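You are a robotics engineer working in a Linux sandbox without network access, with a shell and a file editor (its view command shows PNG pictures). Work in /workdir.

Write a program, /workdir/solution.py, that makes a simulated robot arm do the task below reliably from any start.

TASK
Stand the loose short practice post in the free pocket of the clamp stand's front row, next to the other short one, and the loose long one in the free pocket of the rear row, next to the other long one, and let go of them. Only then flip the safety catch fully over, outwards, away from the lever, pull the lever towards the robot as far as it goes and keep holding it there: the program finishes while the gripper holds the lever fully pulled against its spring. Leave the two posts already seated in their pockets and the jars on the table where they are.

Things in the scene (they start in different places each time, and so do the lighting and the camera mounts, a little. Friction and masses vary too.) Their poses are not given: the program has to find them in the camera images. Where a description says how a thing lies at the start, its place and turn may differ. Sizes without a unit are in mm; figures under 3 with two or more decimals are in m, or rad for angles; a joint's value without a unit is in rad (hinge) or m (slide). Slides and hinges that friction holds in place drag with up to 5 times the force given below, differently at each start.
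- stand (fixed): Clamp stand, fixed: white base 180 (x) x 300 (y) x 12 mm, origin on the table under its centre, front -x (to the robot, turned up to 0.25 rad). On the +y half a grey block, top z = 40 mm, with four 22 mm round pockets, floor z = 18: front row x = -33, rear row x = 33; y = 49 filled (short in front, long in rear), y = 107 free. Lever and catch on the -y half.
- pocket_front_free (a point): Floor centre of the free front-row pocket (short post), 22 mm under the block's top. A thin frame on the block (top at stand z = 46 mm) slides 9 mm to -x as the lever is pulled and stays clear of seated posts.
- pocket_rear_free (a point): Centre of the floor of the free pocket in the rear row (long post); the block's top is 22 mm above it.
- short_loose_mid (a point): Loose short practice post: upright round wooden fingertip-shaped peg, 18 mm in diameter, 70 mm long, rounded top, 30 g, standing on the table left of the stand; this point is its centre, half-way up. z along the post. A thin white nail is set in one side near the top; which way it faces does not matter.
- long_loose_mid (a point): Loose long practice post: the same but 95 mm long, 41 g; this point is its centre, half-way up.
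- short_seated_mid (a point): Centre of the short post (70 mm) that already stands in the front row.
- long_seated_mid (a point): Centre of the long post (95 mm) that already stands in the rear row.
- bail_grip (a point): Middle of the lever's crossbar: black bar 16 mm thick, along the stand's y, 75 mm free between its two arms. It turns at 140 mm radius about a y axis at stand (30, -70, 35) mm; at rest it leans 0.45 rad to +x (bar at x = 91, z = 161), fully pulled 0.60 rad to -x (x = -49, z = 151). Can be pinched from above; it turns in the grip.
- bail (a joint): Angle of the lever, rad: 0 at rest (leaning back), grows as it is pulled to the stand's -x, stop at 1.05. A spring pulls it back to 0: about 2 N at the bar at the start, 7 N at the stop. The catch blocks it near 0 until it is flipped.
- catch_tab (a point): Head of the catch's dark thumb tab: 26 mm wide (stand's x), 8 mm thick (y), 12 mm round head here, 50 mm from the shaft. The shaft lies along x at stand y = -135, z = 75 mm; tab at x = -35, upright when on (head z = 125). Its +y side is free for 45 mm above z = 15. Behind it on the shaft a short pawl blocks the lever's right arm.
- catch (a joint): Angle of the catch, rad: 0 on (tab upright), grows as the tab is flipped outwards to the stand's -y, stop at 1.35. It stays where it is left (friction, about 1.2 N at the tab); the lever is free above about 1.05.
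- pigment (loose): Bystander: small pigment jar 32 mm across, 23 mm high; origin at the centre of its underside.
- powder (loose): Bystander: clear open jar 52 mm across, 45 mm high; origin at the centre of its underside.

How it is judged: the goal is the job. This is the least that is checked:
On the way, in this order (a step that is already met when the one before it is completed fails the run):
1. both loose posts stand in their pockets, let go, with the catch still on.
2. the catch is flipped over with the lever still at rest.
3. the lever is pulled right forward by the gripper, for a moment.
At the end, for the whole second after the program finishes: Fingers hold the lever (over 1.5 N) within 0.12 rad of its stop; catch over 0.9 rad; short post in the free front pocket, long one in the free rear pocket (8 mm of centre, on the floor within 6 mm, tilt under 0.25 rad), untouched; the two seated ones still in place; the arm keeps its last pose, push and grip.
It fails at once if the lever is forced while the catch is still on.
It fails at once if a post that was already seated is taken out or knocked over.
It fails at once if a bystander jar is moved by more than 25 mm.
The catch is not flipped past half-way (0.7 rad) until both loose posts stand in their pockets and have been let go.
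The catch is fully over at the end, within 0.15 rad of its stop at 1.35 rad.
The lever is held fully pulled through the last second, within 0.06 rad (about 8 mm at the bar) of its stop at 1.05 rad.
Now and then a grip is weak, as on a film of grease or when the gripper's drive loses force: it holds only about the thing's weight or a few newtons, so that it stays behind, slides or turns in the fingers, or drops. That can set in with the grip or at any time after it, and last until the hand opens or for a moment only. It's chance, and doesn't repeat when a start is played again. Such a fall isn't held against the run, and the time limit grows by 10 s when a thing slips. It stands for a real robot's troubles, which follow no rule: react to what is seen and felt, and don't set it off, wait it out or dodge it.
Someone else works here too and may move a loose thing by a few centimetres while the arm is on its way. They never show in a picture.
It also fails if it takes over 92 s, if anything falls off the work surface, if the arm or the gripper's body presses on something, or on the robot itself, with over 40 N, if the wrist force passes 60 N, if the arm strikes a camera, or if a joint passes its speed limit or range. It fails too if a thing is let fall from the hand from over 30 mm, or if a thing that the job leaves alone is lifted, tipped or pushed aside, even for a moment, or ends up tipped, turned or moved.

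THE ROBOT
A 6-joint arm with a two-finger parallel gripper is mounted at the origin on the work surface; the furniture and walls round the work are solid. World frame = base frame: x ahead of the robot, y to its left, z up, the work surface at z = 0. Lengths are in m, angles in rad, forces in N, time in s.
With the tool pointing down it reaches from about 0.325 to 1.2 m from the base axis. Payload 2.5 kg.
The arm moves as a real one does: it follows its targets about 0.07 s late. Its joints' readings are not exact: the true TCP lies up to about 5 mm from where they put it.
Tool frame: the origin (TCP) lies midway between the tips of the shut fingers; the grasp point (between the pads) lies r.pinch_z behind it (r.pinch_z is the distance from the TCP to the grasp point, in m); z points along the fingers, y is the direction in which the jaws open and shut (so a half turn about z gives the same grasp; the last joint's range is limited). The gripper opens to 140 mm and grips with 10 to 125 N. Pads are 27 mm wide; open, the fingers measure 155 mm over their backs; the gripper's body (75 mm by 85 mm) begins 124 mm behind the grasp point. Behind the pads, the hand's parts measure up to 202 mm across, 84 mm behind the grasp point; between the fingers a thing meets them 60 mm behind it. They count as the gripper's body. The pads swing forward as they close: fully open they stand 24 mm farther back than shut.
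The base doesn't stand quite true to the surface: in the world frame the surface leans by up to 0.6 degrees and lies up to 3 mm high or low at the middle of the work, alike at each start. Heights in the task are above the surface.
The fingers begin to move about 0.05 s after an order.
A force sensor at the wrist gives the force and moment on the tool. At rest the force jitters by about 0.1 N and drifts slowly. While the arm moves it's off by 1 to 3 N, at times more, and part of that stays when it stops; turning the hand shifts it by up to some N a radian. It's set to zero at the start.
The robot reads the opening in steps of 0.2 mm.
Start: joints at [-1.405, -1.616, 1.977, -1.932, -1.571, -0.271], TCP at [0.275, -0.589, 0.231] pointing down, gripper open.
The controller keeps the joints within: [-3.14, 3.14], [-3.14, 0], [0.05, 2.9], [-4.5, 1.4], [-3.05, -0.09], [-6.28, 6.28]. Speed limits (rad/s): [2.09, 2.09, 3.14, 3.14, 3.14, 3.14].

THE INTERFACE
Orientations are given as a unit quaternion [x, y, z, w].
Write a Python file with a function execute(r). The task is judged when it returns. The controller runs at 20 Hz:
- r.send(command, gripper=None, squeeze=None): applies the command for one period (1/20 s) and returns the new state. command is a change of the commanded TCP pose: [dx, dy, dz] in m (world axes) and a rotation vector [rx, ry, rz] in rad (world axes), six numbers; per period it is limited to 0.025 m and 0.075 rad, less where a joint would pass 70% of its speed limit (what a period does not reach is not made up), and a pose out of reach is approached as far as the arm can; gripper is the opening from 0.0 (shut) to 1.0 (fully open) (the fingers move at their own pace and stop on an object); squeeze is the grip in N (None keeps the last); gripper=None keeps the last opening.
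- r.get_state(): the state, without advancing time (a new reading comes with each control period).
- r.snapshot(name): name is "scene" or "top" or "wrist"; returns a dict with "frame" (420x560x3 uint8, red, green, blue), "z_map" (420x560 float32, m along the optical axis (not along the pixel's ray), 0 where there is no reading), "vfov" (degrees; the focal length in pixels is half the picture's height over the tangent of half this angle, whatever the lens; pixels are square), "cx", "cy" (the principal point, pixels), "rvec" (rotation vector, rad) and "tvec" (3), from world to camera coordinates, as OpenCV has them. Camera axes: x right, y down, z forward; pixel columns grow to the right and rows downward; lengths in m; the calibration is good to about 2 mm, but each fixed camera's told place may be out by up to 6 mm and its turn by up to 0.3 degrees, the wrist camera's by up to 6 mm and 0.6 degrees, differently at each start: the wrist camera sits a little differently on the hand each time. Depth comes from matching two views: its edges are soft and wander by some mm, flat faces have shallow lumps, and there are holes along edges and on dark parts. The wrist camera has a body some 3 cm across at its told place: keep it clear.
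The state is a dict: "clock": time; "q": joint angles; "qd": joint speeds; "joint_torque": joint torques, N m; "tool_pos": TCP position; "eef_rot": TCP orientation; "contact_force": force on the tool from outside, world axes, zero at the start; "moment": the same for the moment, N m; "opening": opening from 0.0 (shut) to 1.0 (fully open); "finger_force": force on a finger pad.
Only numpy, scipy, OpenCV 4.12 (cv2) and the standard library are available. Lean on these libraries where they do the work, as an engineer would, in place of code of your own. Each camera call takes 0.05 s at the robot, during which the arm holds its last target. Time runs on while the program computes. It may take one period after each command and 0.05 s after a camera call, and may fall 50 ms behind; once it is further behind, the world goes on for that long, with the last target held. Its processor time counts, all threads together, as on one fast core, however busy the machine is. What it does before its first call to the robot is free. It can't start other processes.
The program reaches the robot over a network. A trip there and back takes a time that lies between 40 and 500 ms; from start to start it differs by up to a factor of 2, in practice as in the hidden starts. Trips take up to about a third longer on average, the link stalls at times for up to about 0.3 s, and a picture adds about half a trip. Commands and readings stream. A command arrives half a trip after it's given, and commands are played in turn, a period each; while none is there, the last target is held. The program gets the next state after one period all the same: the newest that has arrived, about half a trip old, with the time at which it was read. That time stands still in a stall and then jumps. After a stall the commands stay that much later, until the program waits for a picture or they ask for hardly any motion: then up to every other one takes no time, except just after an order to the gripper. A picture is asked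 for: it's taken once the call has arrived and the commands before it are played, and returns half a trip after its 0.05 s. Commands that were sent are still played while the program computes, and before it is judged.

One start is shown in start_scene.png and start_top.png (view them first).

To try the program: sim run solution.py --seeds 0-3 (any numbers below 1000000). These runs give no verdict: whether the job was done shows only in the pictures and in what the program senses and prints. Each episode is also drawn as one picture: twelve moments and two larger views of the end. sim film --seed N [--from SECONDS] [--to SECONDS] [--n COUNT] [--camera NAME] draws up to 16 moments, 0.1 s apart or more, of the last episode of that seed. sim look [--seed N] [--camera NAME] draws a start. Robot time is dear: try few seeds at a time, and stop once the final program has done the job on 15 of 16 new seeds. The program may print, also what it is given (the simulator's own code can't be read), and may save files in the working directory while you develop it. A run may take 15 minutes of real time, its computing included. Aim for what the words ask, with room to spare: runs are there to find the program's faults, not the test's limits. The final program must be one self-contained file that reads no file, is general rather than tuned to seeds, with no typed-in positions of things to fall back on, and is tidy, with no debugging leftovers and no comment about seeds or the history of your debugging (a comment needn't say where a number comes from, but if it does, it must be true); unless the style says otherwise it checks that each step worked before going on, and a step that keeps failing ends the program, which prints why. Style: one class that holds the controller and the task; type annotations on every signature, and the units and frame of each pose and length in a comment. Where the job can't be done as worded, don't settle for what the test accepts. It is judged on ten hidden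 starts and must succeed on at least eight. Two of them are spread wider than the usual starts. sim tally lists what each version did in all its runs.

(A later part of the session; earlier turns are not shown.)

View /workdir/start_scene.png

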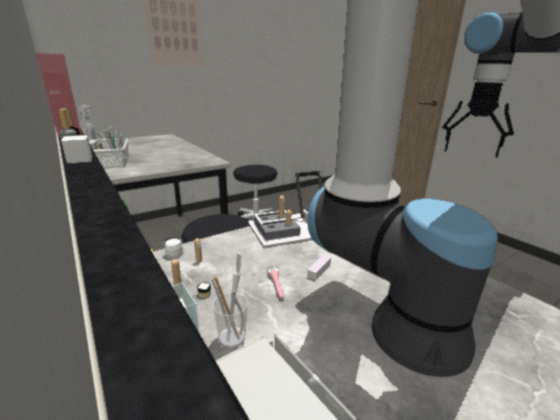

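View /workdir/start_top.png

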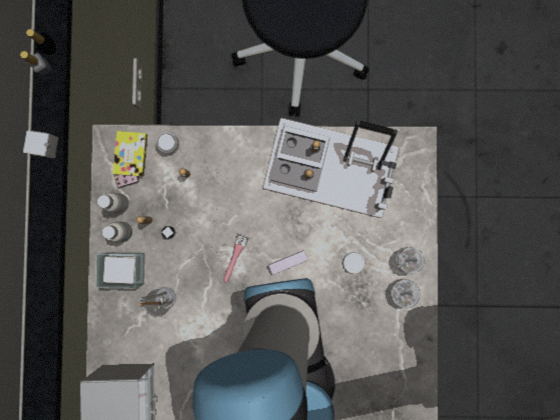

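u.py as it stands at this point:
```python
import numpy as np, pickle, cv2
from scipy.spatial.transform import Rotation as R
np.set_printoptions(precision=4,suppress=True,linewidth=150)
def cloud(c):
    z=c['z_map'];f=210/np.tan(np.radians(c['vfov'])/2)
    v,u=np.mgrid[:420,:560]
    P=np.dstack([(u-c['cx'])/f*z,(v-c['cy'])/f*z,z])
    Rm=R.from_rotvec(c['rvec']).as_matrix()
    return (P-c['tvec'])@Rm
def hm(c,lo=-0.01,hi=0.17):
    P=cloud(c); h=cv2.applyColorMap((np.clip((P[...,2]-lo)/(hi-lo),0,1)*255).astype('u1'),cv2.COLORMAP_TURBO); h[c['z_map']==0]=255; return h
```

```bash
cd /workdir; cat > solution.py <<'E'
"""Seat two practice posts in the clamp stand, flip its catch, then pull and hold its lever.

Units are m, rad, N and s. Frames: world (robot base), tool (TCP), stand (on the table under its centre), camera.
A "pose" is [x, y, z, yaw, pitch]: the TCP in the world frame (m), then the turn of the downward tool about world z
and its lean about the jaw axis (rad). A "post" has a foot (centre of its underside, m), a unit axis towards its top
and a length (m). A "view" is a picture together with its camera's pose and its points in the world frame.
"""
from types import SimpleNamespace
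from typing import Any, Callable, Iterator, Optional, Sequence

import cv2
import numpy as np
from scipy import ndimage
from scipy.optimize import least_squares
from scipy.spatial.transform import Rotation

Array = np.ndarray
Post = SimpleNamespace
View = SimpleNamespace


class ClampStandJob:
    """Controller, perception and task."""

    # Robot
    PERIOD = 0.05                                # s
    SPEED, TURN_RATE = 0.32, 1.3                 # m/s, rad/s
    STROKE = 0.140                               # m, full opening
    PAD_HALF_WIDTH, PAD_THICKNESS = 0.0135, 0.007  # m, along tool x and tool y
    WRIST_BACK, WRIST_LINK, WRIST_SIDE = 0.36, 0.12, 0.174  # m: TCP to joint 5, on to joint 4, off the arm's plane
    POST_SQUEEZE, BAR_SQUEEZE = 20.0, 30.0       # N
    TOUCH = 5.0                                  # N, rise in force that counts as contact

    # Posts (m)
    RADIUS, SHORT, LONG = 0.009, 0.070, 0.095
    OVERLAP = {SHORT: 0.036, LONG: 0.046}        # how far below the top the fingertips reach
    PICK_GAP, RELEASE_GAP = 0.046, 0.036         # jaw openings

    # Stand (m, stand frame; joint stops in rad)
    BASE_HALF, BASE_TOP = (0.090, 0.150), 0.012
    BLOCK_HALF, BLOCK_Y, BLOCK_TOP = (0.066, 0.058), 0.078, 0.040
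    RIM_RADIUS = 0.0125                          # outer edge of a pocket's chamfer
    FREE_POCKET = {SHORT: np.array([-0.033, 0.107, 0.018]), LONG: np.array([0.033, 0.107, 0.018])}
    FULL_POCKET = {SHORT: np.array([-0.033, 0.049, 0.018]), LONG: np.array([0.033, 0.049, 0.018])}
    CATCH_SHAFT, CATCH_STOP = np.array([-0.035, -0.135, 0.075]), 1.35
    TAB_PUSH_RADIUS, TAB_HALF_THICKNESS = 0.040, 0.004
    LEVER_PIVOT, LEVER_RADIUS, LEVER_LEAN, LEVER_STOP = np.array([0.030, -0.070, 0.035]), 0.140, 0.45, 1.05
    BAR_THICKNESS = 0.016

    # Height map (m, world frame)
    MAP_CORNER, MAP_CELL, MAP_SHAPE = np.array([-0.1, -0.8]), 0.004, (300, 400)
    MAP_VOID = -0.2                              # height given to places off the table
    AMPLE = 0.025                                # clearance beyond which more is of no use
    UP = np.array([0.0, 0.0, 1.0])

    def __init__(self, robot: Any) -> None:
        self.robot = robot
        self.state = robot.get_state()
        self.fresh = True                        # whether the last period brought a new reading
        self._adopt_reading()
        x_axis = self.sent_turn.apply([1.0, 0.0, 0.0])
        self.pose = np.r_[self.sent_place, np.arctan2(x_axis[1], x_axis[0]), 0.0]  # commanded pose
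        self.home = self.pose.copy()
        self.mount_error = np.zeros(6)           # wrist camera: shift (m) and rotation vector (rad), camera frame
        self.stand = np.eye(4)                   # stand frame -> world frame (m)
        self.heights = np.full(self.MAP_SHAPE, self.MAP_VOID)  # world z (m) of whatever is in each cell
        self.posts: dict[float, Post] = {}       # loose posts as last known, by length, world frame
        self.held: Optional[Post] = None         # the post in the hand, tool frame
        self.wood_spots: list[Array] = []        # where the top camera saw wood (m, world frame)

    # ---------------------------------------------------------------- task

    def run(self) -> None:
        """Do the whole job; raises RuntimeError when a step keeps failing."""
        self._survey()
        self._calibrate()
        pending = [self.SHORT, self.LONG]
        for _ in range(3):
            for length in pending:
                self._seat_post(length)
            pending = self._unseated_posts()
            if not pending:
                break
        else:
            raise RuntimeError("the posts do not stay in their pockets")
        self._flip_catch()
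        self._pull_lever()

    def _say(self, text: str) -> None:
        print(f"[{self.state['clock']:5.1f} s] {text}")

    def _survey(self) -> None:
        """Get the obstacles, the stand's rough pose and likely posts from the top camera."""
        view = self._view("top")
        self._update_heights(view, view.valid & (np.linalg.norm(view.points[..., :2], axis=2) > 0.3))
        self.stand = self._match_stand(view, np.array([0.6, 0.0]), 0.5, 0.005, np.arange(-0.5, 0.51, 0.05))
        self.wood_spots = self._find_wood_spots(view)

    def _calibrate(self) -> None:
        """Find the stand and the wrist camera's mounting error from two views a quarter turn apart."""
        views, corners_seen = [], []
        corners = np.array([[x, y, self.BLOCK_TOP] for x in (-0.1, 0.1) for y in (0.0, 0.2)])  # m, stand frame
        rough_block = self._from_stand([0.0, self.BLOCK_Y, 0.0])
        self._step(self.pose, gap=0.0)
        for place, turn in (([0.0, 0.135, 0.16], -np.pi / 2), ([-0.06, 0.10, 0.15], 0.0)):  # stand frame
            self._travel(self._stand_pose(place, turn))
            view = self._view("wrist")
            yaws = self._stand_yaw() + np.arange(-0.24, 0.25, 0.02)
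            self.stand = self._match_stand(view, self.stand[:2, 3], 0.23, 0.002, yaws)
            if not self._refine_stand(view):
                raise RuntimeError("the stand's edges are not where its height profile puts them")
            views.append(view)
            corners_seen.append((self._from_stand(corners) - view.eye) @ view.turn)  # m, camera frame
        tips = [tip for tip in map(self._fingertip_sighting, views) if tip is not None]

        def in_world(error: Array) -> list[Array]:
            mount = Rotation.from_rotvec(error[3:])
            return [(mount.apply(seen) + error[:3]) @ v.turn.T + v.eye for v, seen in zip(views, corners_seen)]

        def misfit(error: Array) -> Array:
            first, second = in_world(error)
            terms = [(first - second).ravel() / 0.0008, error[:3] / 0.0035, error[3:] / 0.006]
            for expected, ray in tips:
                tip = Rotation.from_rotvec(-error[3:]).apply(expected - error[:3])
                terms.append((tip[:2] - ray * tip[2]) / 0.0004)
            return np.concatenate(terms)

        self.mount_error = least_squares(misfit, np.zeros(6), x_scale=0.005).x
        self.stand[:3, 3] += (in_world(self.mount_error)[1] - self._from_stand(corners)).mean(axis=0)
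        shift = self._from_stand([0.0, self.BLOCK_Y, 0.0]) - rough_block  # the top camera's error (m, world frame)
        self.heights = ndimage.shift(self.heights, shift[:2] / self.MAP_CELL, order=0, mode="nearest") + shift[2]
        self._refine_stand(self._view("wrist"))

    def _seat_post(self, length: float) -> None:
        """Work on the post of this length (m) until it is seen standing, let go, in its pocket."""
        name = "short" if length == self.SHORT else "long"
        for _ in range(8):
            post = self._locate(length)
            if post is None:
                raise RuntimeError(f"the {name} post is nowhere to be seen")
            if self._is_seated(post):
                self._say(f"{name} post seated")
                return
            if not self._pick(post):
                self._say(f"{name} post not picked up")
            elif not (self._insert() if abs(self._upright_pitch()) < 0.35 else self._stand_on_table()):
                self._say(f"{name} post lost on the way")
                self._give_up_hold()
        raise RuntimeError(f"the {name} post could not be seated")

    def _is_seated(self, post: Post) -> bool:
        off = self._to_stand(post.foot) - self.FREE_POCKET[post.length]  # m, stand frame
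        return bool(np.linalg.norm(off[:2]) < 0.008 and abs(off[2]) < 0.008 and post.axis[2] > np.cos(0.25))

    def _unseated_posts(self) -> list[float]:
        """Lengths (m) of the posts that are not seen in their pockets."""
        self._travel(self._stand_pose([-0.04, 0.09, 0.16]))
        seen = self._look()
        return [length for length in self.FREE_POCKET if length not in seen or not self._is_seated(seen[length])]

    def _locate(self, length: float) -> Optional[Post]:
        """Find a loose post (length in m) with the wrist camera; world frame."""
        for pose in self._vantage_poses(length):
            self._travel(pose)
            post = self._look().get(length)
            if post is not None:
                return post
        return None

    def _vantage_poses(self, length: float) -> Iterator[Array]:
        """Poses from which to look for a post (length in m), the most promising first."""
        def above(spot: Array, height: float) -> Array:  # m, world frame
            reach = np.linalg.norm(spot[:2])
            return np.r_[spot[:2] * max(1.0, 0.38 / reach), self.stand[2, 3] + height, 0.0, 0.0]

        if length in self.posts:
            foot = self.posts[length].foot
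            if np.linalg.norm(foot[:2] - self.pose[:2]) < 0.05:
                yield self.pose
            yield above(foot, 0.17)
            yield above(foot - [0.06, 0.0, 0.0], 0.26)
            self.wood_spots = self._find_wood_spots(self._view("top"))
        for spot in self.wood_spots[:3]:
            yield above(spot, 0.17)
        yield self.home
        for spot in self._find_wood_spots(self._view("top"))[:4]:
            yield above(spot, 0.20)

    def _pick(self, post: Post) -> bool:
        """Grasp a post (world frame), lift it a little and see that it came along."""
        length = post.length
        for _ in range(4):
            grasp, gap = self._plan_grasp(post)
            self._step(self.pose, gap=gap)
            self._travel(self._backed_off(grasp, self.OVERLAP[length] + 0.022))
            before, post = post, self._look().get(length)
            if post is None:
                return False
            if np.linalg.norm(post.foot - before.foot) < 0.008 and post.axis @ before.axis > 0.98:
                break
        else:
            return False
        grasp = self._grasp_pose(post, *grasp[3:])
        self._move(self._backed_off(grasp, self.OVERLAP[length] + 0.012))
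        self._settle()
        start = self.pose.copy()
        if self._press(self._backed_off(grasp, 0.006), 0.06) or (self._press(grasp, 0.02) and post.axis[2] > 0.9):
            self._move(start)
            return False
        self._settle()
        there = self._track_post(self._view("wrist"), post)
        if there is None or self._axis_distance(there, self._middle(post)) > 0.006:
            self._move(start)
            return False
        if abs(self._grip(0.0, self.POST_SQUEEZE) - 2 * self.RADIUS) < 0.005:
            turn = self._turn(self.pose).inv()
            self.held = Post(foot=turn.apply(post.foot - self.pose[:3]), axis=turn.apply(post.axis), length=length)
            gripped, foot = self.pose.copy(), self.held.foot
            self._move(self._raised(gripped, 0.012), 0.06)
            if self._check_hold() and np.linalg.norm(self.held.foot - foot) < 0.007:
                return True
            self._press(gripped, 0.02)
        self.held = None
        self._grip(gap)
        self._move(start)
        return False

    def _insert(self) -> bool:
        """Carry the held post to its pocket, lower it to the floor and let go. False if it left the hand."""
        pocket = self.FREE_POCKET[self.held.length]
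        depth = self.BLOCK_TOP - pocket[2]

        def over_floor(nudge: Sequence[float], height: float) -> Array:  # foot's offset, m, stand frame
            return self._placing_pose(self._from_stand(pocket + [*nudge, height]), self._stand_yaw())

        if not (self._travel(over_floor((0, 0), depth + 0.04)) and self._check_hold()):
            return False
        for nudge in 0.0025 * np.array([(0, 0), (1, 0), (-1, 0), (0, 1), (0, -1)]):
            if abs(self._upright_pitch()) > 0.35:
                break
            self._move(over_floor(nudge, depth + 0.008), 0.15)
            if not self._check_hold():
                return False
            self._move(over_floor(nudge, depth + 0.005))
            self._settle()
            if not self._press(over_floor(nudge, 0.008), 0.025):
                self._press(over_floor(nudge, -0.001), 0.015)
                self._release()
                return True
            self._say("the post met the pocket's rim")
            self._move(over_floor(nudge, depth + 0.008), 0.1)
        return self._stand_on_table()

    def _stand_on_table(self) -> bool:
        """Stand the held post upright on a clear spot, to be grasped anew. False if it left the hand."""
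        spot, yaw = self._plan_set_down()
        if not (self._travel(self._placing_pose(spot + 0.03 * self.UP, yaw)) and self._check_hold()):
            return False
        self._move(self._placing_pose(spot + 0.008 * self.UP, yaw), 0.1)
        self._settle()
        self._press(self._placing_pose(spot - 0.006 * self.UP, yaw), 0.012, self.TOUCH / 2)
        self._release()
        return True

    def _release(self) -> None:
        """Open the fingers and draw them off the post along its axis."""
        post = self._held_in_world()
        self.posts[post.length], self.held = post, None
        self._grip(self.RELEASE_GAP)
        self._move(self._raised(self.pose, post.foot[2] + post.length + 0.03 - self.pose[2]), 0.15)

    def _give_up_hold(self) -> None:
        """Note where the post left the hand, so that the search starts there."""
        self.posts[self.held.length], self.held = self._held_in_world(), None
        self._grip(self.PICK_GAP)

    def _flip_catch(self) -> None:
        """Push the tab over with the edge of the shut fingertips until it meets its stop."""
        def pushing(angle: float) -> Array:  # pose for a catch angle (rad)
            along = np.array([0.0, -np.sin(angle), np.cos(angle)])
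            behind = np.array([0.0, np.cos(angle), np.sin(angle)])
            edge = self.CATCH_SHAFT + self.TAB_PUSH_RADIUS * along + self.TAB_HALF_THICKNESS * behind
            return self._stand_pose(edge + [0.0, self.PAD_THICKNESS, 0.0])

        self._step(self.pose, gap=0.0, squeeze=self.BAR_SQUEEZE)
        self._travel(self._raised(pushing(-0.3), 0.05))
        self._refine_stand(self._view("wrist"))
        for attempt in range(3):
            self._move(pushing(-0.3), 0.15)
            for share in self._profile(1.3):
                self._step(pushing(-0.3 + share * (self.CATCH_STOP + 0.1)))
            angles = np.arange(self.CATCH_STOP - 0.2, self.CATCH_STOP + 0.12, 0.01)
            self._creep([pushing(angle) for angle in angles], self.UP, self.TOUCH * (1.4 + attempt))
            self._move(self._raised(self.pose, 0.05))
            self._move(self._raised(pushing(-0.3), 0.05))
            self._settle()
            angle = self._catch_angle(self._view("wrist"))
            self._say(f"catch seen at {angle:.2f} rad")
            if angle > self.CATCH_STOP - 0.12:
                return
        raise RuntimeError("the catch does not go fully over")

    def _pull_lever(self) -> None:
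        """Pinch the crossbar, lead it along its arc up to the stop and stay there."""
        def holding(angle: float) -> Array:  # pose for a lever angle (rad)
            lean = self.LEVER_LEAN - angle
            bar = self.LEVER_PIVOT + self.LEVER_RADIUS * np.array([np.sin(lean), 0.0, np.cos(lean)])
            return self._stand_pose(bar - self.robot.pinch_z * self.UP, -np.pi / 2)

        def bar_lost() -> bool:
            return abs(self._gap() - self.BAR_THICKNESS) > 0.005

        def swing(start: float, end: float, duration: float, abort: Callable[[], bool]) -> float:  # rad, rad, s
            for angle in start + (end - start) * self._profile(duration):
                self._step(holding(angle))
                if abort():
                    break
            return angle

        lean = self.LEVER_STOP - self.LEVER_LEAN
        back = self.stand[:3, :3] @ [np.cos(lean), 0.0, np.sin(lean)]  # the way the stop pushes, world frame
        last_stretch = np.arange(self.LEVER_STOP - 0.06, self.LEVER_STOP + 0.06, 0.003)
        for _ in range(4):
            self._step(self.pose, gap=0.06)
            self._travel(self._raised(holding(0.0), 0.05))
            self._move(holding(0.0), 0.12)
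            self._settle()
            self._grip(0.0, self.BAR_SQUEEZE)
            angle = swing(0.0, last_stretch[0], 2.0, bar_lost)
            if not bar_lost():
                path = [holding(a) for a in last_stretch]
                at_stop = self._creep(path, back, 1.4 * self.TOUCH)
                angle = last_stretch[np.argmin(np.linalg.norm(path - self.pose, axis=1))]
                self._wait(0.4)
                if at_stop and not bar_lost():
                    self._say("lever held at its stop")
                    return
            self._say("the lever is not held at its stop; taking a new grip")
            if self._gap() > self.BAR_THICKNESS / 2:
                swing(angle, 0.0, 1.5 * angle, lambda: False)
            self._grip(0.06)
            self._move(self._raised(self.pose, 0.06))
        raise RuntimeError("the lever could not be held at its stop")

    # ------------------------------------------------------------ planning

    def _grasp_pose(self, post: Post, yaw: float, pitch: float) -> Array:
        """Pose that grasps a post (world frame) with about this yaw and this pitch (rad)."""
        if post.axis[2] > 0.9:
            return np.r_[post.foot + (post.length - self.OVERLAP[post.length]) * post.axis, yaw, pitch]
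        yaw += (np.arctan2(post.axis[1], post.axis[0]) - yaw + np.pi / 2) % np.pi - np.pi / 2
        pose = np.r_[post.foot + 0.62 * post.length * post.axis, yaw, pitch]
        reach_below = 0.0065 + 0.015 * abs(post.axis[2])  # m, from the post's axis down to the pads' lowest corner
        return self._backed_off(pose, (self.PAD_HALF_WIDTH * abs(np.sin(pitch)) - reach_below) / np.cos(pitch))

    def _plan_grasp(self, post: Post) -> tuple[Array, float]:
        """The grasp pose with most room around it, and the opening (m) to come in with."""
        tilt = np.arccos(post.axis[2])
        if tilt < 0.1:
            options = [(yaw, 0.0) for yaw in np.radians(np.arange(-120, 91, 10))]
        else:
            # The hand leans towards the post's top, which leaves less leaning to do when the post is stood up.
            heading = np.arctan2(post.axis[1], post.axis[0])
            options = [(heading + half_turns * np.pi, min(lean, tilt) * (-1) ** half_turns)
                       for half_turns in (-1, 0, 1) for lean in (0.15, 0.3, 0.45)
                       if abs(heading + half_turns * np.pi) < 3.3]
        poses = np.array([self._grasp_pose(post, yaw, pitch) for yaw, pitch in options])
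        heights = self.heights.copy()
        ends = [self._cells(end)[::-1].tolist() for end in (post.foot, post.foot + post.length * post.axis)]
        cv2.line(heights, ends[0], ends[1], float(self.stand[2, 3]), 8)
        effort = 0.002 * (abs(poses[:, 3] - self.pose[3]) + abs(poses[:, 3] - self._stand_yaw()))
        for gap in (self.PICK_GAP, self.RELEASE_GAP, 0.028):
            room = self._clearance(poses, gap, heights)
            best = np.argmax(room - effort + 0.01 * abs(poses[:, 4]) + (room > 0.004))
            if room[best] > 0.006:
                break
        if room[best] < -0.005:
            raise RuntimeError("there is no room for the hand at the post")
        return poses[best], gap

    def _plan_set_down(self) -> tuple[Array, float]:
        """A clear spot on the table (m, world frame) and a yaw (rad) for standing the held post up."""
        bare = abs(ndimage.median_filter(self.heights, 3) - self.stand[2, 3]) < 0.009
        free = ndimage.distance_transform_edt(bare)[::5, ::5] * self.MAP_CELL
        spots = self.MAP_CORNER + 5 * self.MAP_CELL * np.argwhere(free > 0.04)
        spots = spots[np.linalg.norm(spots, axis=1) > 0.38]
        spots = spots[np.argsort(np.linalg.norm(spots - self.pose[:2], axis=1))[:60]]
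        normal = self.stand[:3, 2]
        spots = np.c_[spots, (self.stand[:3, 3] @ normal - spots @ normal[:2]) / normal[2]]
        yaws = np.radians(np.arange(-180, 181, 30))
        offsets = [self._placing_pose(np.zeros(3), yaw) for yaw in yaws]
        poses = np.array([offset + [*spot, 0.0, 0.0] for spot in spots for offset in offsets]).reshape(-1, 5)
        room = self._clearance(poses, self.RELEASE_GAP, self.heights)
        if not np.any(room > 0.005):
            raise RuntimeError("there is no clear spot on which to stand the post up")
        effort = 0.02 * np.linalg.norm(poses[:, :2] - self.pose[:2], axis=1) + 0.002 * abs(poses[:, 3] - self.pose[3])
        best = np.argmax(room - effort + (room > 0.005))
        return spots[best // len(yaws)], poses[best, 3]

    def _upright_pitch(self) -> float:
        """Tool pitch (rad) at which the held post is upright."""
        return float(np.arctan2(-self.held.axis[0], -self.held.axis[2]))

    def _placing_pose(self, foot: Array, yaw: float) -> Array:
        """Pose with this yaw (rad) that stands the held post upright at foot (m, world frame)."""
        pose = np.r_[foot, yaw, self._upright_pitch()]
        pose[:3] -= self._turn(pose).apply(self.held.foot)
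        return pose

    def _clearance(self, poses: Array, gap: float, heights: Array) -> Array:
        """Room (m) between the height map and the hand (open by gap, m) at each pose; -1 if the wrist can't do it."""
        turns = self._turn(poses).as_matrix()
        finger = [(x, 0.004, z, 0.005) for x in (-0.009, 0.0, 0.009) for z in (0.005, 0.02)]
        finger += [(0.0, 0.0, 0.045, 0.016), (0.0, 0.014, 0.08, 0.022), (0.0, 0.015, 0.11, 0.028)]
        balls = [([x, side * (gap / 2 + y), -z], radius) for x, y, z, radius in finger for side in (-1, 1)]
        balls += [([0, 0, -0.18], 0.055), ([0, 0, -0.26], 0.055), ([0.08, 0.007, -0.223], 0.035)]  # m, tool frame
        balls = [(poses[:, :3] + turns @ np.array(centre), radius) for centre, radius in balls]

        wrist = poses[:, :3] - self.WRIST_BACK * turns[:, :, 2]
        reach = np.maximum(np.linalg.norm(wrist[:, :2], axis=1), self.WRIST_SIDE)
        pan = np.arctan2(wrist[:, 1], wrist[:, 0]) - np.arcsin(self.WRIST_SIDE / reach)
        side = np.c_[-np.sin(pan), np.cos(pan), np.zeros(len(pan))]
        link = np.cross(turns[:, :, 2], side)
        bend = np.linalg.norm(link, axis=1)
        knuckle = wrist - self.WRIST_LINK * link / bend[:, None]
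        balls += [(wrist, 0.085), (knuckle, 0.085), (knuckle - 0.13 * side, 0.085)]
        feasible = (bend > 0.6) & (np.sum(knuckle * np.cross(side, self.UP), axis=1) > 0.16)

        room = np.full(len(poses), self.AMPLE)
        tips = poses[:, 2] - self.PAD_HALF_WIDTH * abs(np.sin(poses[:, 4]))
        for centres, radius in balls:
            span, stride = int((radius + self.AMPLE) / self.MAP_CELL), 2 if radius > 0.05 else 1
            window = np.mgrid[-span:span + 1:stride, -span:span + 1:stride].reshape(2, -1).T
            cells = np.clip(self._cells(centres)[:, None] + window, 0, np.array(self.MAP_SHAPE) - 1)
            tops = heights[cells[..., 0], cells[..., 1]]
            if radius < 0.01:  # the surface under the fingertips is no obstacle to them
                tops = np.where(tops < tips[:, None] + 0.003, self.MAP_VOID, tops)
            aside = np.linalg.norm(self.MAP_CORNER + self.MAP_CELL * cells - centres[:, None, :2], axis=2)
            room = np.minimum(room, np.hypot(aside, np.maximum(centres[:, 2:] - tops, 0.0)).min(axis=1) - radius)
        return np.where(feasible, room, -1.0)

    def _safe_height(self, goal: Array) -> float:
        """World z (m) at which the TCP, with what it holds, clears everything on the straight way to a pose."""
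        cells = np.argwhere(self.heights > 0.01)
        offsets, way = self.MAP_CORNER + self.MAP_CELL * cells - self.pose[:2], goal[:2] - self.pose[:2]
        share = np.clip(offsets @ way / max(way @ way, 1e-9), 0.0, 1.0)
        aside = np.linalg.norm(offsets - share[:, None] * way, axis=1)
        needed = self.heights[cells[:, 0], cells[:, 1]] - np.interp(aside, [0.05, 0.11, 0.13], [0.0, 0.18, 0.5])
        hanging = 0.0 if self.held is None else np.linalg.norm(self.held.foot)
        return float(needed.max(initial=0.03) + hanging + 0.022)

    # ---------------------------------------------------------- controller

    def _adopt_reading(self) -> None:
        """Take the measured TCP (m, world frame) as the target that the next command changes."""
        self.sent_place = np.array(self.state["tool_pos"])
        self.sent_turn = Rotation.from_quat(self.state["eef_rot"])

    def _step(self, pose: Array, gap: Optional[float] = None, squeeze: Optional[float] = None) -> None:
        """Command a pose for one period, and optionally an opening (m) and a grip (N)."""
        shift = pose[:3] - self.sent_place
        twist = (self._turn(pose) * self.sent_turn.inv()).as_rotvec()
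        scale = 1.0 / max(1.0, np.linalg.norm(shift) / 0.02, np.linalg.norm(twist) / 0.07)
        state = self.robot.send(np.r_[shift, twist] * scale, None if gap is None else gap / self.STROKE, squeeze)
        self.fresh, self.state, self.pose = state["clock"] > self.state["clock"], state, np.array(pose)
        self.sent_place = self.sent_place + shift * scale
        self.sent_turn = Rotation.from_rotvec(twist * scale) * self.sent_turn

    def _wait(self, duration: float) -> None:
        """Hold still until the readings are this much (s) newer."""
        end = self.state["clock"] + duration
        while self.state["clock"] < end:
            self._step(self.pose)

    def _settle(self) -> None:
        """Wait until the arm rests at its commanded pose, making up any motion that the robot cut short."""
        for _ in range(3):
            resting = 0
            for _ in range(60):
                self._step(self.pose)
                still = self.fresh and np.abs(self.state["qd"]).max() < 0.015
                twist = (self._turn(self.pose) * Rotation.from_quat(self.state["eef_rot"]).inv()).magnitude()
                if still and twist < 0.003 and np.linalg.norm(self.state["tool_pos"] - self.pose[:3]) < 0.0006:
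                    return
                resting += still
                if resting > 12:
                    self._adopt_reading()
                    break
        raise RuntimeError("the arm does not reach its target")

    def _profile(self, duration: float) -> Array:
        """Share of the way done after each period: duration (s) at full speed, with smooth ramps added."""
        speeds = np.convolve(np.ones(int(duration / self.PERIOD) + 1), np.hanning(9 if duration > 0.15 else 6)[1:-1])
        return np.cumsum(speeds) / speeds.sum()

    def _move(self, goal: Array, speed: float = SPEED) -> bool:
        """Go straight to a pose at speed (m/s). Brakes and returns False if the held post leaves the fingers."""
        start, way = self.pose.copy(), goal - self.pose
        duration = max(np.linalg.norm(way[:3]) / speed, np.linalg.norm(way[3:]) / self.TURN_RATE)
        for share in self._profile(duration) if duration > 0.002 else [1.0]:
            stride = start + share * way - self.pose
            self._step(self.pose + stride)
            if self.held is not None and self._gap() < self.RADIUS:
                for slowing in (0.7, 0.4, 0.1):
                    self._step(self.pose + slowing * stride * (share < 0.8))
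                return False
        return True

    def _travel(self, goal: Array) -> bool:
        """Go to a pose over the obstacles, with the tool upright on the way. False if the held post is lost."""
        corners = []
        if np.linalg.norm(goal[:2] - self.pose[:2]) > 0.005 or np.linalg.norm(goal[3:] - self.pose[3:]) > 0.05:
            safe = self._safe_height(goal)
            leave, arrive = (self._raised(pose, max(safe - pose[2], 0.0)) for pose in (self.pose, goal))
            upright = [np.r_[pose[:4], 0.0] if abs(pose[4]) > 0.2 else pose for pose in (leave, arrive)]
            corners = [leave, *upright, arrive]
        arrived = all(self._move(corner) for corner in [*corners, goal])
        self._settle()
        return arrived

    def _creep(self, path: Sequence[Array], against: Array, limit: float) -> bool:
        """Follow poses, one per new reading, until the force along against (world frame) has risen by limit (N)."""
        forces = [self.state["contact_force"] @ against]
        for pose in path:
            self._step(pose)
            while not self.fresh:
                self._step(pose)
            forces.append(self.state["contact_force"] @ against)
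            if forces[-1] - np.median(forces[:5]) > limit:
                return True
        return False

    def _press(self, goal: Array, speed: float, limit: float = TOUCH) -> bool:
        """Go straight to a pose at speed (m/s). On meeting a force of limit (N), ease off and return True."""
        way = goal - self.pose
        distance = max(np.linalg.norm(way[:3]), 1e-6)
        path = np.linspace(self.pose, goal, int(distance / (speed * self.PERIOD)) + 2)[1:]
        touched = self._creep(path, -way[:3] / distance, limit)
        if touched:
            self._step(np.r_[self.state["tool_pos"] - 0.0003 * way[:3] / distance, self.pose[3:]])
        return touched

    def _gap(self) -> float:
        """Measured opening (m)."""
        return self.state["opening"] * self.STROKE

    def _grip(self, gap: float, squeeze: Optional[float] = None) -> float:
        """Order an opening (m) and a grip (N); returns the opening (m) at which the fingers stop."""
        gaps = [self._gap()]
        self._step(self.pose, gap, squeeze)
        while len(gaps) < 24 and abs(gaps[-1] - gap) > 0.001:
            self._wait(self.PERIOD / 2)
            gaps.append(self._gap())
            if abs(gaps[-1] - gaps[0]) > 0.002 and np.ptp(gaps[-4:]) < 0.0005:
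                break
        return gaps[-1]

    # ---------------------------------------------------------- perception

    def _view(self, camera: str) -> View:
        """Take a picture. eye and points: m, world frame; turn: camera -> world; depth: m; focal, centre: pixels."""
        shot = self.robot.snapshot(camera)
        self.state = self.robot.get_state()
        turn = Rotation.from_rotvec(shot["rvec"]).as_matrix().T
        eye = -turn @ shot["tvec"]
        rgb, depth = shot["frame"], shot["z_map"]
        hand = np.zeros(depth.shape, bool)
        if camera == "wrist":
            eye, turn = eye + turn @ self.mount_error[:3], turn @ Rotation.from_rotvec(self.mount_error[3:]).as_matrix()
            near = ndimage.maximum_filter((depth > 0) & (depth < 0.25), 11)
            hand = near & (cv2.blur(rgb[..., 0], (3, 3)) < 24)
        focal = depth.shape[0] / 2 / np.tan(np.radians(shot["vfov"]) / 2)
        rows, columns = np.indices(depth.shape)
        local = np.dstack([(columns - shot["cx"]) / focal * depth, (rows - shot["cy"]) / focal * depth, depth])
        return View(rgb=rgb, depth=depth, eye=eye, turn=turn, focal=focal, centre=np.array([shot["cx"], shot["cy"]]),
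                    points=local @ turn.T + eye, hand=hand, valid=(depth > 0) & ~ndimage.maximum_filter(hand, 13))

    @staticmethod
    def _project(view: View, points: Array) -> Array:
        """Pixels (column, row) of points (m, world frame)."""
        local = (points - view.eye) @ view.turn
        return local[..., :2] / local[..., 2:] * view.focal + view.centre

    @staticmethod
    def _sample(image: Array, pixels: Array) -> Array:
        """Interpolated image values at pixels (column, row); 0 outside."""
        return ndimage.map_coordinates(image, [pixels[..., 1], pixels[..., 0]], order=1)

    @staticmethod
    def _table_plane(view: View) -> Array:
        """[a, b, c] of the table top z = a x + b y + c (m, world frame)."""
        points = view.points[view.valid & (abs(view.points[..., 2]) < 0.025)][::7]
        if len(points) < 200:
            raise RuntimeError("the table is not in view")
        design = np.c_[points[:, :2], np.ones(len(points))]
        plane = np.array([0.0, 0.0, np.percentile(points[:, 2], 30)])
        for band in (0.006, 0.004, 0.003, 0.003):
            near = abs(design @ plane - points[:, 2]) < band
            plane = np.linalg.lstsq(design[near], points[near, 2], rcond=None)[0]
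        return plane

    def _stand_relief(self, x: Array, y: Array) -> Array:
        """Height (m) of the table, base, block or free pocket's floor at x, y (m, stand frame)."""
        relief = np.where((abs(x) < self.BASE_HALF[0]) & (abs(y) < self.BASE_HALF[1]), self.BASE_TOP, 0.0)
        on_block = (abs(x) < self.BLOCK_HALF[0]) & (abs(y - self.BLOCK_Y) < self.BLOCK_HALF[1])
        relief = np.where(on_block, self.BLOCK_TOP, relief)
        for pocket in self.FREE_POCKET.values():
            relief = np.where(np.hypot(x - pocket[0], y - pocket[1]) < self.RADIUS, pocket[2], relief)
        return relief

    def _match_stand(self, view: View, around: Array, span: float, cell: float, yaws: Array) -> Array:
        """Stand -> world transform whose relief fits best, within span of around (m, world xy) on a grid of cell (m)."""
        plane, points = self._table_plane(view), view.points[view.valid]
        size = int(2 * span / cell)
        index = np.round((points[:, :2] - around + span) / cell).astype(int)
        inside = np.all((index >= 0) & (index < size), axis=1) & (points[:, 2] < 0.2)
        relief = np.zeros((size, size), np.float32)
        above = np.clip(points[:, 2] - points[:, :2] @ plane[:2] - plane[2], 0.0, self.BLOCK_TOP)
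        np.maximum.at(relief, tuple(index[inside].T), above[inside].astype(np.float32))
        half = int(0.19 / cell)
        dx, dy = np.mgrid[-half:half + 1, -half:half + 1] * cell
        fits = []
        for yaw in yaws:
            x, y = np.cos(yaw) * dx + np.sin(yaw) * dy, np.cos(yaw) * dy - np.sin(yaw) * dx
            mask = ((abs(x) < 0.11) & (y > -0.02) & (y < 0.165)) | ((abs(x + 0.06) < 0.05) & (abs(y) < 0.11))
            cost = cv2.matchTemplate(relief, self._stand_relief(x, y).astype(np.float32), cv2.TM_SQDIFF,
                                     mask=mask.astype(np.float32))
            lowest, _, (column, row), _ = cv2.minMaxLoc(cost)
            fits.append((lowest / mask.sum(), row, column, yaw))
        _, row, column, yaw = min(fits)
        return self._on_table(plane, around - span + (np.array([row, column]) + half) * cell, yaw)

    def _stand_edges(self, view: View) -> tuple[Array, Array]:
        """Points on the stand's edges that show sharply in a view, and their outward normals (m, stand frame)."""
        eye = self._to_stand(view.eye)
        (base_x, base_y), (block_x, block_y) = self.BASE_HALF, self.BLOCK_HALF
        lines = [((-block_x, self.BLOCK_Y - block_y), (-block_x, self.BLOCK_Y + block_y), self.BLOCK_TOP, (-1, 0))]
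        for sign in (-1, 1):
            side = self.BLOCK_Y + sign * block_y
            lines += [((sign * base_x, -base_y), (sign * base_x, base_y), self.BASE_TOP, (sign, 0)),
                      ((-base_x, sign * base_y), (base_x, sign * base_y), self.BASE_TOP, (0, sign)),
                      ((-block_x, side), (-0.02, side), self.BLOCK_TOP, (0, sign))]
        edges = [[*point, z, *normal, 0.0] for start, end, z, normal in lines if (eye[:2] - start) @ normal < 0
                 for point in np.linspace(start, end, int(np.linalg.norm(np.subtract(end, start)) / 0.004))]
        for angle in np.linspace(0.0, 2 * np.pi, 40, endpoint=False):
            normal = np.array([np.cos(angle), np.sin(angle), 0.0])
            edges += [[*(np.r_[pocket[:2], self.BLOCK_TOP] + self.RIM_RADIUS * normal), *normal]
                      for pocket in self.FREE_POCKET.values()]
        points, normals = np.hsplit(np.array(edges), 2)
        world = self._from_stand(points)
        pixels = self._project(view, world)
        seen_z = self._sample(np.where(view.valid, view.points[..., 2], 0.0) + view.hand, pixels)
        visible = (seen_z < world[:, 2] + 0.01) & np.all((pixels > 8) & (pixels < np.array(view.depth.T.shape) - 8), 1)
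        return points[visible], normals[visible]

    def _refine_stand(self, view: View) -> bool:
        """Shift and turn the stand's pose a little so that its edges fall on the picture's. False if they don't."""
        plane = self._table_plane(view)
        grey = cv2.GaussianBlur(np.sqrt(view.rgb.mean(axis=2)), (0, 0), 0.7)
        points, normals = self._stand_edges(view)
        pivot = points.mean(axis=0)
        place, yaw = self._from_stand(pivot)[:2], self._stand_yaw()
        for step in (0.001, 0.00025):  # m
            shifts = np.c_[np.mgrid[-4:5, -4:5].reshape(2, -1).T * step, np.zeros(81)]
            fits = []
            for trial_yaw in yaw + np.arange(-5, 6) * step / 0.12:
                turn = self._on_table(plane, place, trial_yaw)[:3, :3]
                origin = self._on_table(plane, place - (turn @ pivot)[:2], trial_yaw)[:3, 3]
                outer, inner = (self._sample(grey, self._project(view, side @ turn.T + origin + shifts[:, None]))
                                for side in (points + 0.0007 * normals, points - 0.0007 * normals))
                scores = np.log1p(abs(outer - inner) / 0.3).mean(axis=1)
                best = np.argmax(scores)
                fits.append((scores[best], trial_yaw, place + shifts[best, :2], origin[:2] + shifts[best, :2]))
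            score, yaw, place, origin = max(fits, key=lambda fit: fit[0])
        if score < 0.5:
            return False
        self.stand = self._on_table(plane, origin, yaw)
        return True

    def _fingertip_sighting(self, view: View) -> Optional[tuple[Array, Array]]:
        """Middle of the shut fingertips' near edge: where it should be (m, camera frame) and its seen x/z, y/z."""
        expected = (view.fingertip - view.eye) @ view.turn
        left, top = np.round(self._project(view, view.fingertip)).astype(int) - [40, 25]
        patch = view.rgb[top:top + 60, left:left + 80].mean(axis=2)
        dark = (patch < 28) & ndimage.maximum_filter(view.hand, 3)[top:top + 60, left:left + 80]
        row = int(np.argmax(dark.sum(axis=1) > 15))
        columns = np.flatnonzero(dark[min(row + 3, 59)])
        width = 2 * self.PAD_THICKNESS * view.focal / expected[2]
        if not (4 < row < 50 and abs(len(columns) - width) < 4 and np.ptp(columns) < width + 4
                and 4 < columns[0] and columns[-1] < 75):
            return None

        def crossing(profile: Array) -> float:  # position (pixels) of the one step in a brightness profile
            slope = np.diff(profile) ** 2
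            return float(slope @ (np.arange(len(slope)) + 0.5) / slope.sum())

        across = patch[row + 2:row + 6].mean(axis=0)
        column = np.mean([edge - 4 + crossing(across[edge - 4:edge + 5]) for edge in columns[[0, -1]]])
        row = row - 4 + crossing(patch[row - 4:row + 4, columns[3]:columns[-3]].mean(axis=1))
        return expected, (np.array([left + column, top + row]) - view.centre) / view.focal

    def _update_heights(self, view: View, usable: Array) -> None:
        """Overwrite the height map where the usable pixels show it; tall furniture is kept, as it may overhang."""
        points = view.points[usable & (view.points[..., 2] > self.MAP_VOID) & (view.points[..., 2] < 0.45)]
        seen = np.full(self.MAP_SHAPE, -np.inf)
        np.maximum.at(seen, tuple(self._cells(points).T), points[:, 2])
        self.heights = np.where(np.isfinite(seen) & (self.heights < 0.14), seen, np.maximum(self.heights, seen))

    @staticmethod
    def _wood_mask(view: View) -> Array:
        """Pixels with the colour of the posts' wood."""
        hsv = cv2.cvtColor(cv2.GaussianBlur(view.rgb, (3, 3), 0), cv2.COLOR_RGB2HSV)
        core = ndimage.binary_opening(cv2.inRange(hsv, (8, 85, 25), (21, 195, 255)) > 0)
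        red, green, blue = cv2.split(view.rgb.astype(np.float32))
        warmth = red - blue - green * np.median(((red - blue) / (green + 1))[::4, ::4][green[::4, ::4] > 40])
        fringe = ndimage.maximum_filter(core, 5) & (warmth > 0.5 * ndimage.maximum_filter(cv2.blur(warmth, (3, 3)), 7))
        return ndimage.binary_opening(fringe | ndimage.minimum_filter(core, 5))

    def _find_wood_spots(self, view: View) -> list[Array]:
        """Places (m, world frame) where a distant view shows loose wood, nearest to the free pockets first."""
        labels, count = ndimage.label(self._wood_mask(view))
        spots = []
        for label in range(1, count + 1):
            pixels = np.argwhere(labels == label)[:, ::-1]
            zs = view.points[(labels == label) & view.valid][:, 2]
            height = np.median(zs) if len(zs) else self.SHORT
            ray = view.turn @ np.r_[(pixels.mean(axis=0) - view.centre) / view.focal, 1.0]
            spot = view.eye + ray * (height - view.eye[2]) / ray[2]
            if len(pixels) > 15 and -0.01 < height < 0.14 and not self._at_full_pocket(spot, 0.03):
                spots.append(spot)
        return sorted(spots, key=lambda spot: np.linalg.norm(self._to_stand(spot) - self.FREE_POCKET[self.SHORT]))

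    def _at_full_pocket(self, points: Array, radius: float) -> Array:
        """Which points (m, world frame) lie within radius (m) of the axis of a pocket that was filled all along."""
        local = self._to_stand(points)[..., :2]
        return np.any([np.linalg.norm(local - p[:2], axis=-1) < radius for p in self.FULL_POCKET.values()], axis=0)

    def _wood_blobs(self, view: View) -> list[SimpleNamespace]:
        """Loose pieces of wood: surface points (m, world frame) and the planes through the eye that touch each outline."""
        mask = self._wood_mask(view)
        inner = ndimage.minimum_filter(mask, 5) & (view.depth > 0) & (view.points[..., 2] > -0.02)
        if not inner.any():
            return []
        points = view.points[inner]
        loose, cells = ~self._at_full_pocket(points, 0.02), self._cells(points)
        plan = np.zeros(self.MAP_SHAPE, bool)
        plan[tuple(cells[loose].T)] = True
        groups, count = ndimage.label(ndimage.maximum_filter(plan, 2), np.ones((3, 3)))
        labels = np.zeros(mask.shape, int)
        labels[inner] = groups[tuple(cells.T)] * loose
        distance, nearest = ndimage.distance_transform_edt(~inner, return_indices=True)
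        labels = labels[tuple(nearest)] * (mask & (distance < 6))
        covered = ndimage.maximum_filter(view.hand, 7, mode="constant", cval=True)
        front = ndimage.minimum_filter(np.where(~mask & (view.depth > 0), view.depth, np.inf), 9)
        angles = np.linspace(0.0, 2 * np.pi, 32, endpoint=False)
        blobs = []
        for label in range(1, count + 1):
            surface = view.points[inner & (labels == label)]
            if len(surface) < 40:
                continue
            pixels = np.argwhere(labels == label)[:, ::-1]
            lengthwise = np.linalg.eigh(np.cov(pixels.T))[1][:, 1]
            turned = angles + np.arctan2(lengthwise[1], lengthwise[0])
            directions = np.c_[np.cos(turned), np.sin(turned)]
            extent = (pixels - view.centre) @ directions.T
            columns, rows = pixels[extent.argmax(axis=0)].T
            normals = np.c_[directions, -(extent.max(axis=0) + 0.2) / view.focal] @ view.turn.T
            own_depth = view.depth[tuple(nearest[:, rows, columns])]
            blobs.append(SimpleNamespace(surface=surface[np.linspace(0, len(surface) - 1, 60).astype(int)],
                                         normals=normals / np.linalg.norm(normals, axis=1, keepdims=True),
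                                         hidden=covered[rows, columns] | (front[rows, columns] < own_depth - 0.02)))
        return blobs

    def _fit_post(self, view: View, blob: SimpleNamespace, guess: Post, slack: Sequence[float]) -> Post:
        """Fit a post to a blob, from a guess (world frame) good to slack: sideways (m), in height (m), in tilt (rad)."""
        across = np.linalg.svd(guess.axis[None])[2][1:]
        spread = np.array(slack)[[0, 0, 1, 2, 2]]
        # The foot of a post in a pocket is out of sight: its outline ends at about the rim.
        local = self._to_stand(guess.foot)
        in_pocket = any(np.linalg.norm((local - p)[:2]) < self.RADIUS for p in self.FREE_POCKET.values())
        hidden = blob.hidden | (in_pocket and local[2] < self.BLOCK_TOP) & (blob.normals @ guess.axis < 0)

        def varied(change: Array) -> Post:
            axis = guess.axis + change[3:] @ across
            axis /= np.linalg.norm(axis)
            return Post(foot=self._middle(guess) + change[:3] - axis * guess.length / 2, axis=axis, length=guess.length)

        def misfit(change: Array) -> Array:
            post = varied(change)
            slope = blob.normals @ post.axis
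            outline = blob.normals @ (post.foot - view.eye) + np.maximum(
                self.RADIUS * np.sqrt(1.0 - slope ** 2), slope * (post.length - self.RADIUS) + self.RADIUS)
            outline = np.where(hidden, np.minimum(outline, 0.0), outline)
            surface = self._axis_distance(post, blob.surface) - self.RADIUS
            return np.r_[outline / 0.0006, surface / 0.002, change / spread]

        fit = least_squares(misfit, np.zeros(5), x_scale=[0.001] * 3 + [0.03] * 2, loss="soft_l1", ftol=1e-3, max_nfev=30)
        post = varied(fit.x)
        post.cost = fit.cost
        return post

    def _recognise(self, view: View, blob: SimpleNamespace) -> Post:
        """The post (world frame) that explains a blob best: short or long, standing or else fallen."""
        centre = blob.surface.mean(axis=0)
        x, y, _ = self._to_stand(blob.surface[np.argsort(blob.surface[:, 2])[-20:]].mean(axis=0))
        foot = self._from_stand([x, y, float(self._stand_relief(x, y))])
        fits = [self._fit_post(view, blob, Post(foot=foot, axis=self.stand[:3, 2], length=length),
                               (0.02, 0.0003, 0.05 if self._stand_relief(x, y) else 0.001))
                for length in self.FREE_POCKET]
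        if min(fit.cost for fit in fits) > 25:
            axis = np.linalg.svd(blob.surface - centre, full_matrices=False)[2][0]
            middle = centre - 0.007 * self.UP
            fits += [self._fit_post(view, blob, Post(foot=middle - way * length / 2, axis=way, length=length),
                                    (0.02, 0.02, 0.5)) for length in self.FREE_POCKET for way in (axis, -axis)]
        return min(fits, key=lambda fit: fit.cost)

    def _look(self) -> dict[float, Post]:
        """Update the height map and the loose posts from the wrist camera; returns the posts seen, by length (m)."""
        view = self._view("wrist")
        smooth = ndimage.maximum_filter(view.depth, 3) - view.depth < 0.006
        self._update_heights(view, view.valid & smooth & (view.points[..., 2] < self.pose[2] + 0.1))
        fits = [self._recognise(view, blob) for blob in self._wood_blobs(view) if blob.hidden.mean() < 0.3]
        seen = {post.length: post for post in sorted(fits, key=lambda fit: -fit.cost) if post.cost < 60}
        self.posts.update(seen)
        return seen

    def _track_post(self, view: View, expected: Post) -> Optional[Post]:
        """Measure a post that should be about where expected (world frame); None if it isn't there."""
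        fits = [self._fit_post(view, blob, expected, (0.005, 0.01, 0.1)) for blob in self._wood_blobs(view)
                if self._axis_distance(expected, blob.surface).min() < 0.02]
        return min((fit for fit in fits if fit.cost < 120), key=lambda fit: fit.cost, default=None)

    def _check_hold(self) -> bool:
        """See whether the post is still in the hand, and take note if it has slid or turned there."""
        self._settle()
        expected = self._held_in_world()
        post = self._track_post(self._view("wrist"), expected)
        if self._gap() < self.RADIUS:
            return False
        if post is not None:
            turn = self._turn(self.pose).inv()
            moved = turn.apply(post.foot - expected.foot)  # m, tool frame
            if np.linalg.norm(moved / [0.001, 0.001, 0.003]) > 1.0 or post.axis @ expected.axis < np.cos(0.05):
                self.held = Post(foot=turn.apply(post.foot - self.pose[:3]), axis=turn.apply(post.axis),
                                 length=post.length)
        return True

    def _catch_angle(self, view: View) -> float:
        """Angle of the catch (rad) from the depth readings on its tab; 0 if too few are found."""
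        x, y, z = (self._to_stand(view.points[view.valid]) - self.CATCH_SHAFT).T
        radius = np.hypot(y, z)
        on_tab = (abs(x) < 0.009) & (radius > 0.025) & (radius < 0.048) & (z > 0.0) & (y < 0.01)
        if on_tab.sum() < 20:
            return 0.0
        return float(np.median(np.arctan2(-y, z)[on_tab] + np.arcsin(self.TAB_HALF_THICKNESS / radius[on_tab])))

    # ------------------------------------------------------------ geometry

    @staticmethod
    def _turn(pose: Array) -> Rotation:
        """Tool -> world rotation of a pose, or of each of several."""
        return Rotation.from_euler("ZY", pose[..., 3:]) * Rotation.from_rotvec([np.pi, 0.0, 0.0])

    @staticmethod
    def _raised(pose: Array, height: float) -> Array:
        """The pose moved up by height (m, world z)."""
        return pose + [0.0, 0.0, height, 0.0, 0.0]

    def _backed_off(self, pose: Array, distance: float) -> Array:
        """The pose drawn back by distance (m, along tool -z)."""
        return np.r_[pose[:3] - distance * self._turn(pose).apply(self.UP), pose[3:]]

    @staticmethod
    def _on_table(plane: Array, place: Array, yaw: float) -> Array:
        """Transform to the world frame from a frame lying on the table plane at place (m, world xy) and yaw (rad)."""
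        frame = np.eye(4)
        frame[:3, :3] = (Rotation.from_rotvec([plane[1], -plane[0], 0]) * Rotation.from_rotvec([0, 0, yaw])).as_matrix()
        frame[:3, 3] = [*place, place @ plane[:2] + plane[2]]
        return frame

    def _from_stand(self, points: Sequence[float] | Array) -> Array:
        """Points (m): stand frame -> world frame."""
        return np.asarray(points) @ self.stand[:3, :3].T + self.stand[:3, 3]

    def _to_stand(self, points: Array) -> Array:
        """Points (m): world frame -> stand frame."""
        return (points - self.stand[:3, 3]) @ self.stand[:3, :3]

    def _stand_yaw(self) -> float:
        """The stand's turn about world z (rad)."""
        return float(np.arctan2(self.stand[1, 0], self.stand[0, 0]))

    def _stand_pose(self, place: Sequence[float] | Array, turn: float = 0.0) -> Array:
        """Downward pose with the TCP at place (m, stand frame), turned by turn (rad) from the stand's yaw."""
        return np.r_[self._from_stand(place), self._stand_yaw() + turn, 0.0]

    def _cells(self, points: Array) -> Array:
        """Height map indices of points (m, world frame)."""
        index = np.round((points[..., :2] - self.MAP_CORNER) / self.MAP_CELL).astype(int)
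        return np.clip(index, 0, np.array(self.MAP_SHAPE) - 1)

    @staticmethod
    def _middle(post: Post) -> Array:
        """Centre of a post (m, in the post's own frame of reference)."""
        return post.foot + post.axis * post.length / 2

    def _axis_distance(self, post: Post, points: Array) -> Array:
        """Distance (m) of points from the straight part of a post's axis, both in the world frame."""
        along = np.clip((points - post.foot) @ post.axis, 0.0, post.length - self.RADIUS)
        return np.linalg.norm(points - post.foot - np.multiply.outer(along, post.axis), axis=-1)

    def _held_in_world(self) -> Post:
        """The held post in the world frame."""
        turn = self._turn(self.pose)
        return Post(foot=self.pose[:3] + turn.apply(self.held.foot), axis=turn.apply(self.held.axis),
                    length=self.held.length)


def execute(r: Any) -> None:
    """Entry point."""
    try:
        ClampStandJob(r).run()
    except RuntimeError as reason:
        print(f"Stopped: {reason}")
E
python3 - <<'E'
s=open('solution.py').read()
s=s.replace("""                    points=local @ turn.T + eye, hand=hand, valid=(depth > 0) & ~ndimage.maximum_filter(hand, 13))""","""                    points=local @ turn.T + eye, hand=hand, valid=(depth > 0) & ~ndimage.maximum_filter(hand, 13),
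                    pose=self.pose)""")
s=s.replace("""        expected = (view.fingertip - view.eye) @ view.turn
        left, top = np.round(self._project(view, view.fingertip))""","""        fingertip = view.pose[:3] + self._turn(view.pose).apply([self.PAD_HALF_WIDTH, 0.0, 0.0])  # m, world frame
        expected = (fingertip - view.eye) @ view.turn
        left, top = np.round(self._project(view, fingertip))""")
open('solution.py','w').write(s)
E
cat > t1.py <<'E'
from u import *
import glob,time
from solution import ClampStandJob as J
class Fake:
    def __init__(s,o): s.o=o;s.q=[];s.c=o[0]
    def get_state(s): return s.c['s']
    def snapshot(s,n):
        s.c=s.o[s.q.pop(0)];x=R.from_quat(s.c['s']['eef_rot']).apply([1,0,0]);s.j.pose=np.r_[s.c['s']['tool_pos'],np.arctan2(x[1],x[0]),0];return s.c
class T(J):
    def _step(s,*a,**k):pass
    def _travel(s,*a):pass
    def _refine_stand(s,v):
        a=s._from_stand([0,.107,.04]);y=s._stand_yaw();r=super()._refine_stand(v);print('  refine',r,(s._from_stand([0,.107,.04])-a)*1e3,round(s._stand_yaw()-y,4),s._stand_yaw());return r
    def _fingertip_sighting(s,v):
        r=super()._fingertip_sighting(v);print('  tip',r and (r[0][:2]-r[1]*r[0][2])*1e3);return r if s.tip else None
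for f in sorted(glob.glob('d/w*.pkl')):
  for tip in (0,1):
    o=pickle.load(open(f,'rb'));r=Fake(o);j=r.j=T(r);j.tip=tip;r.q=[0,6,5,5];t=time.process_time();j._survey();print(j._stand_yaw(),np.array(j.wood_spots).tolist() if 0 else len(j.wood_spots));j._calibrate();print('mount',j.mount_error*1e3,time.process_time()-t)
  S=j.stand.copy()
  for i in (2,3,4,6,7): r.q=[i];j._refine_stand(j._view('wrist'));j.stand=S.copy()
  for i in range(2,len(o)):
    r.q=[i,i];t=time.process_time();v=j._view('wrist')
    for b in j._wood_blobs(v):
        p=j._recognise(v,b);print(i,p.length,p.foot*1e3,p.axis,round(p.cost,1),b.hidden.mean())
E
python3 t1.py
```

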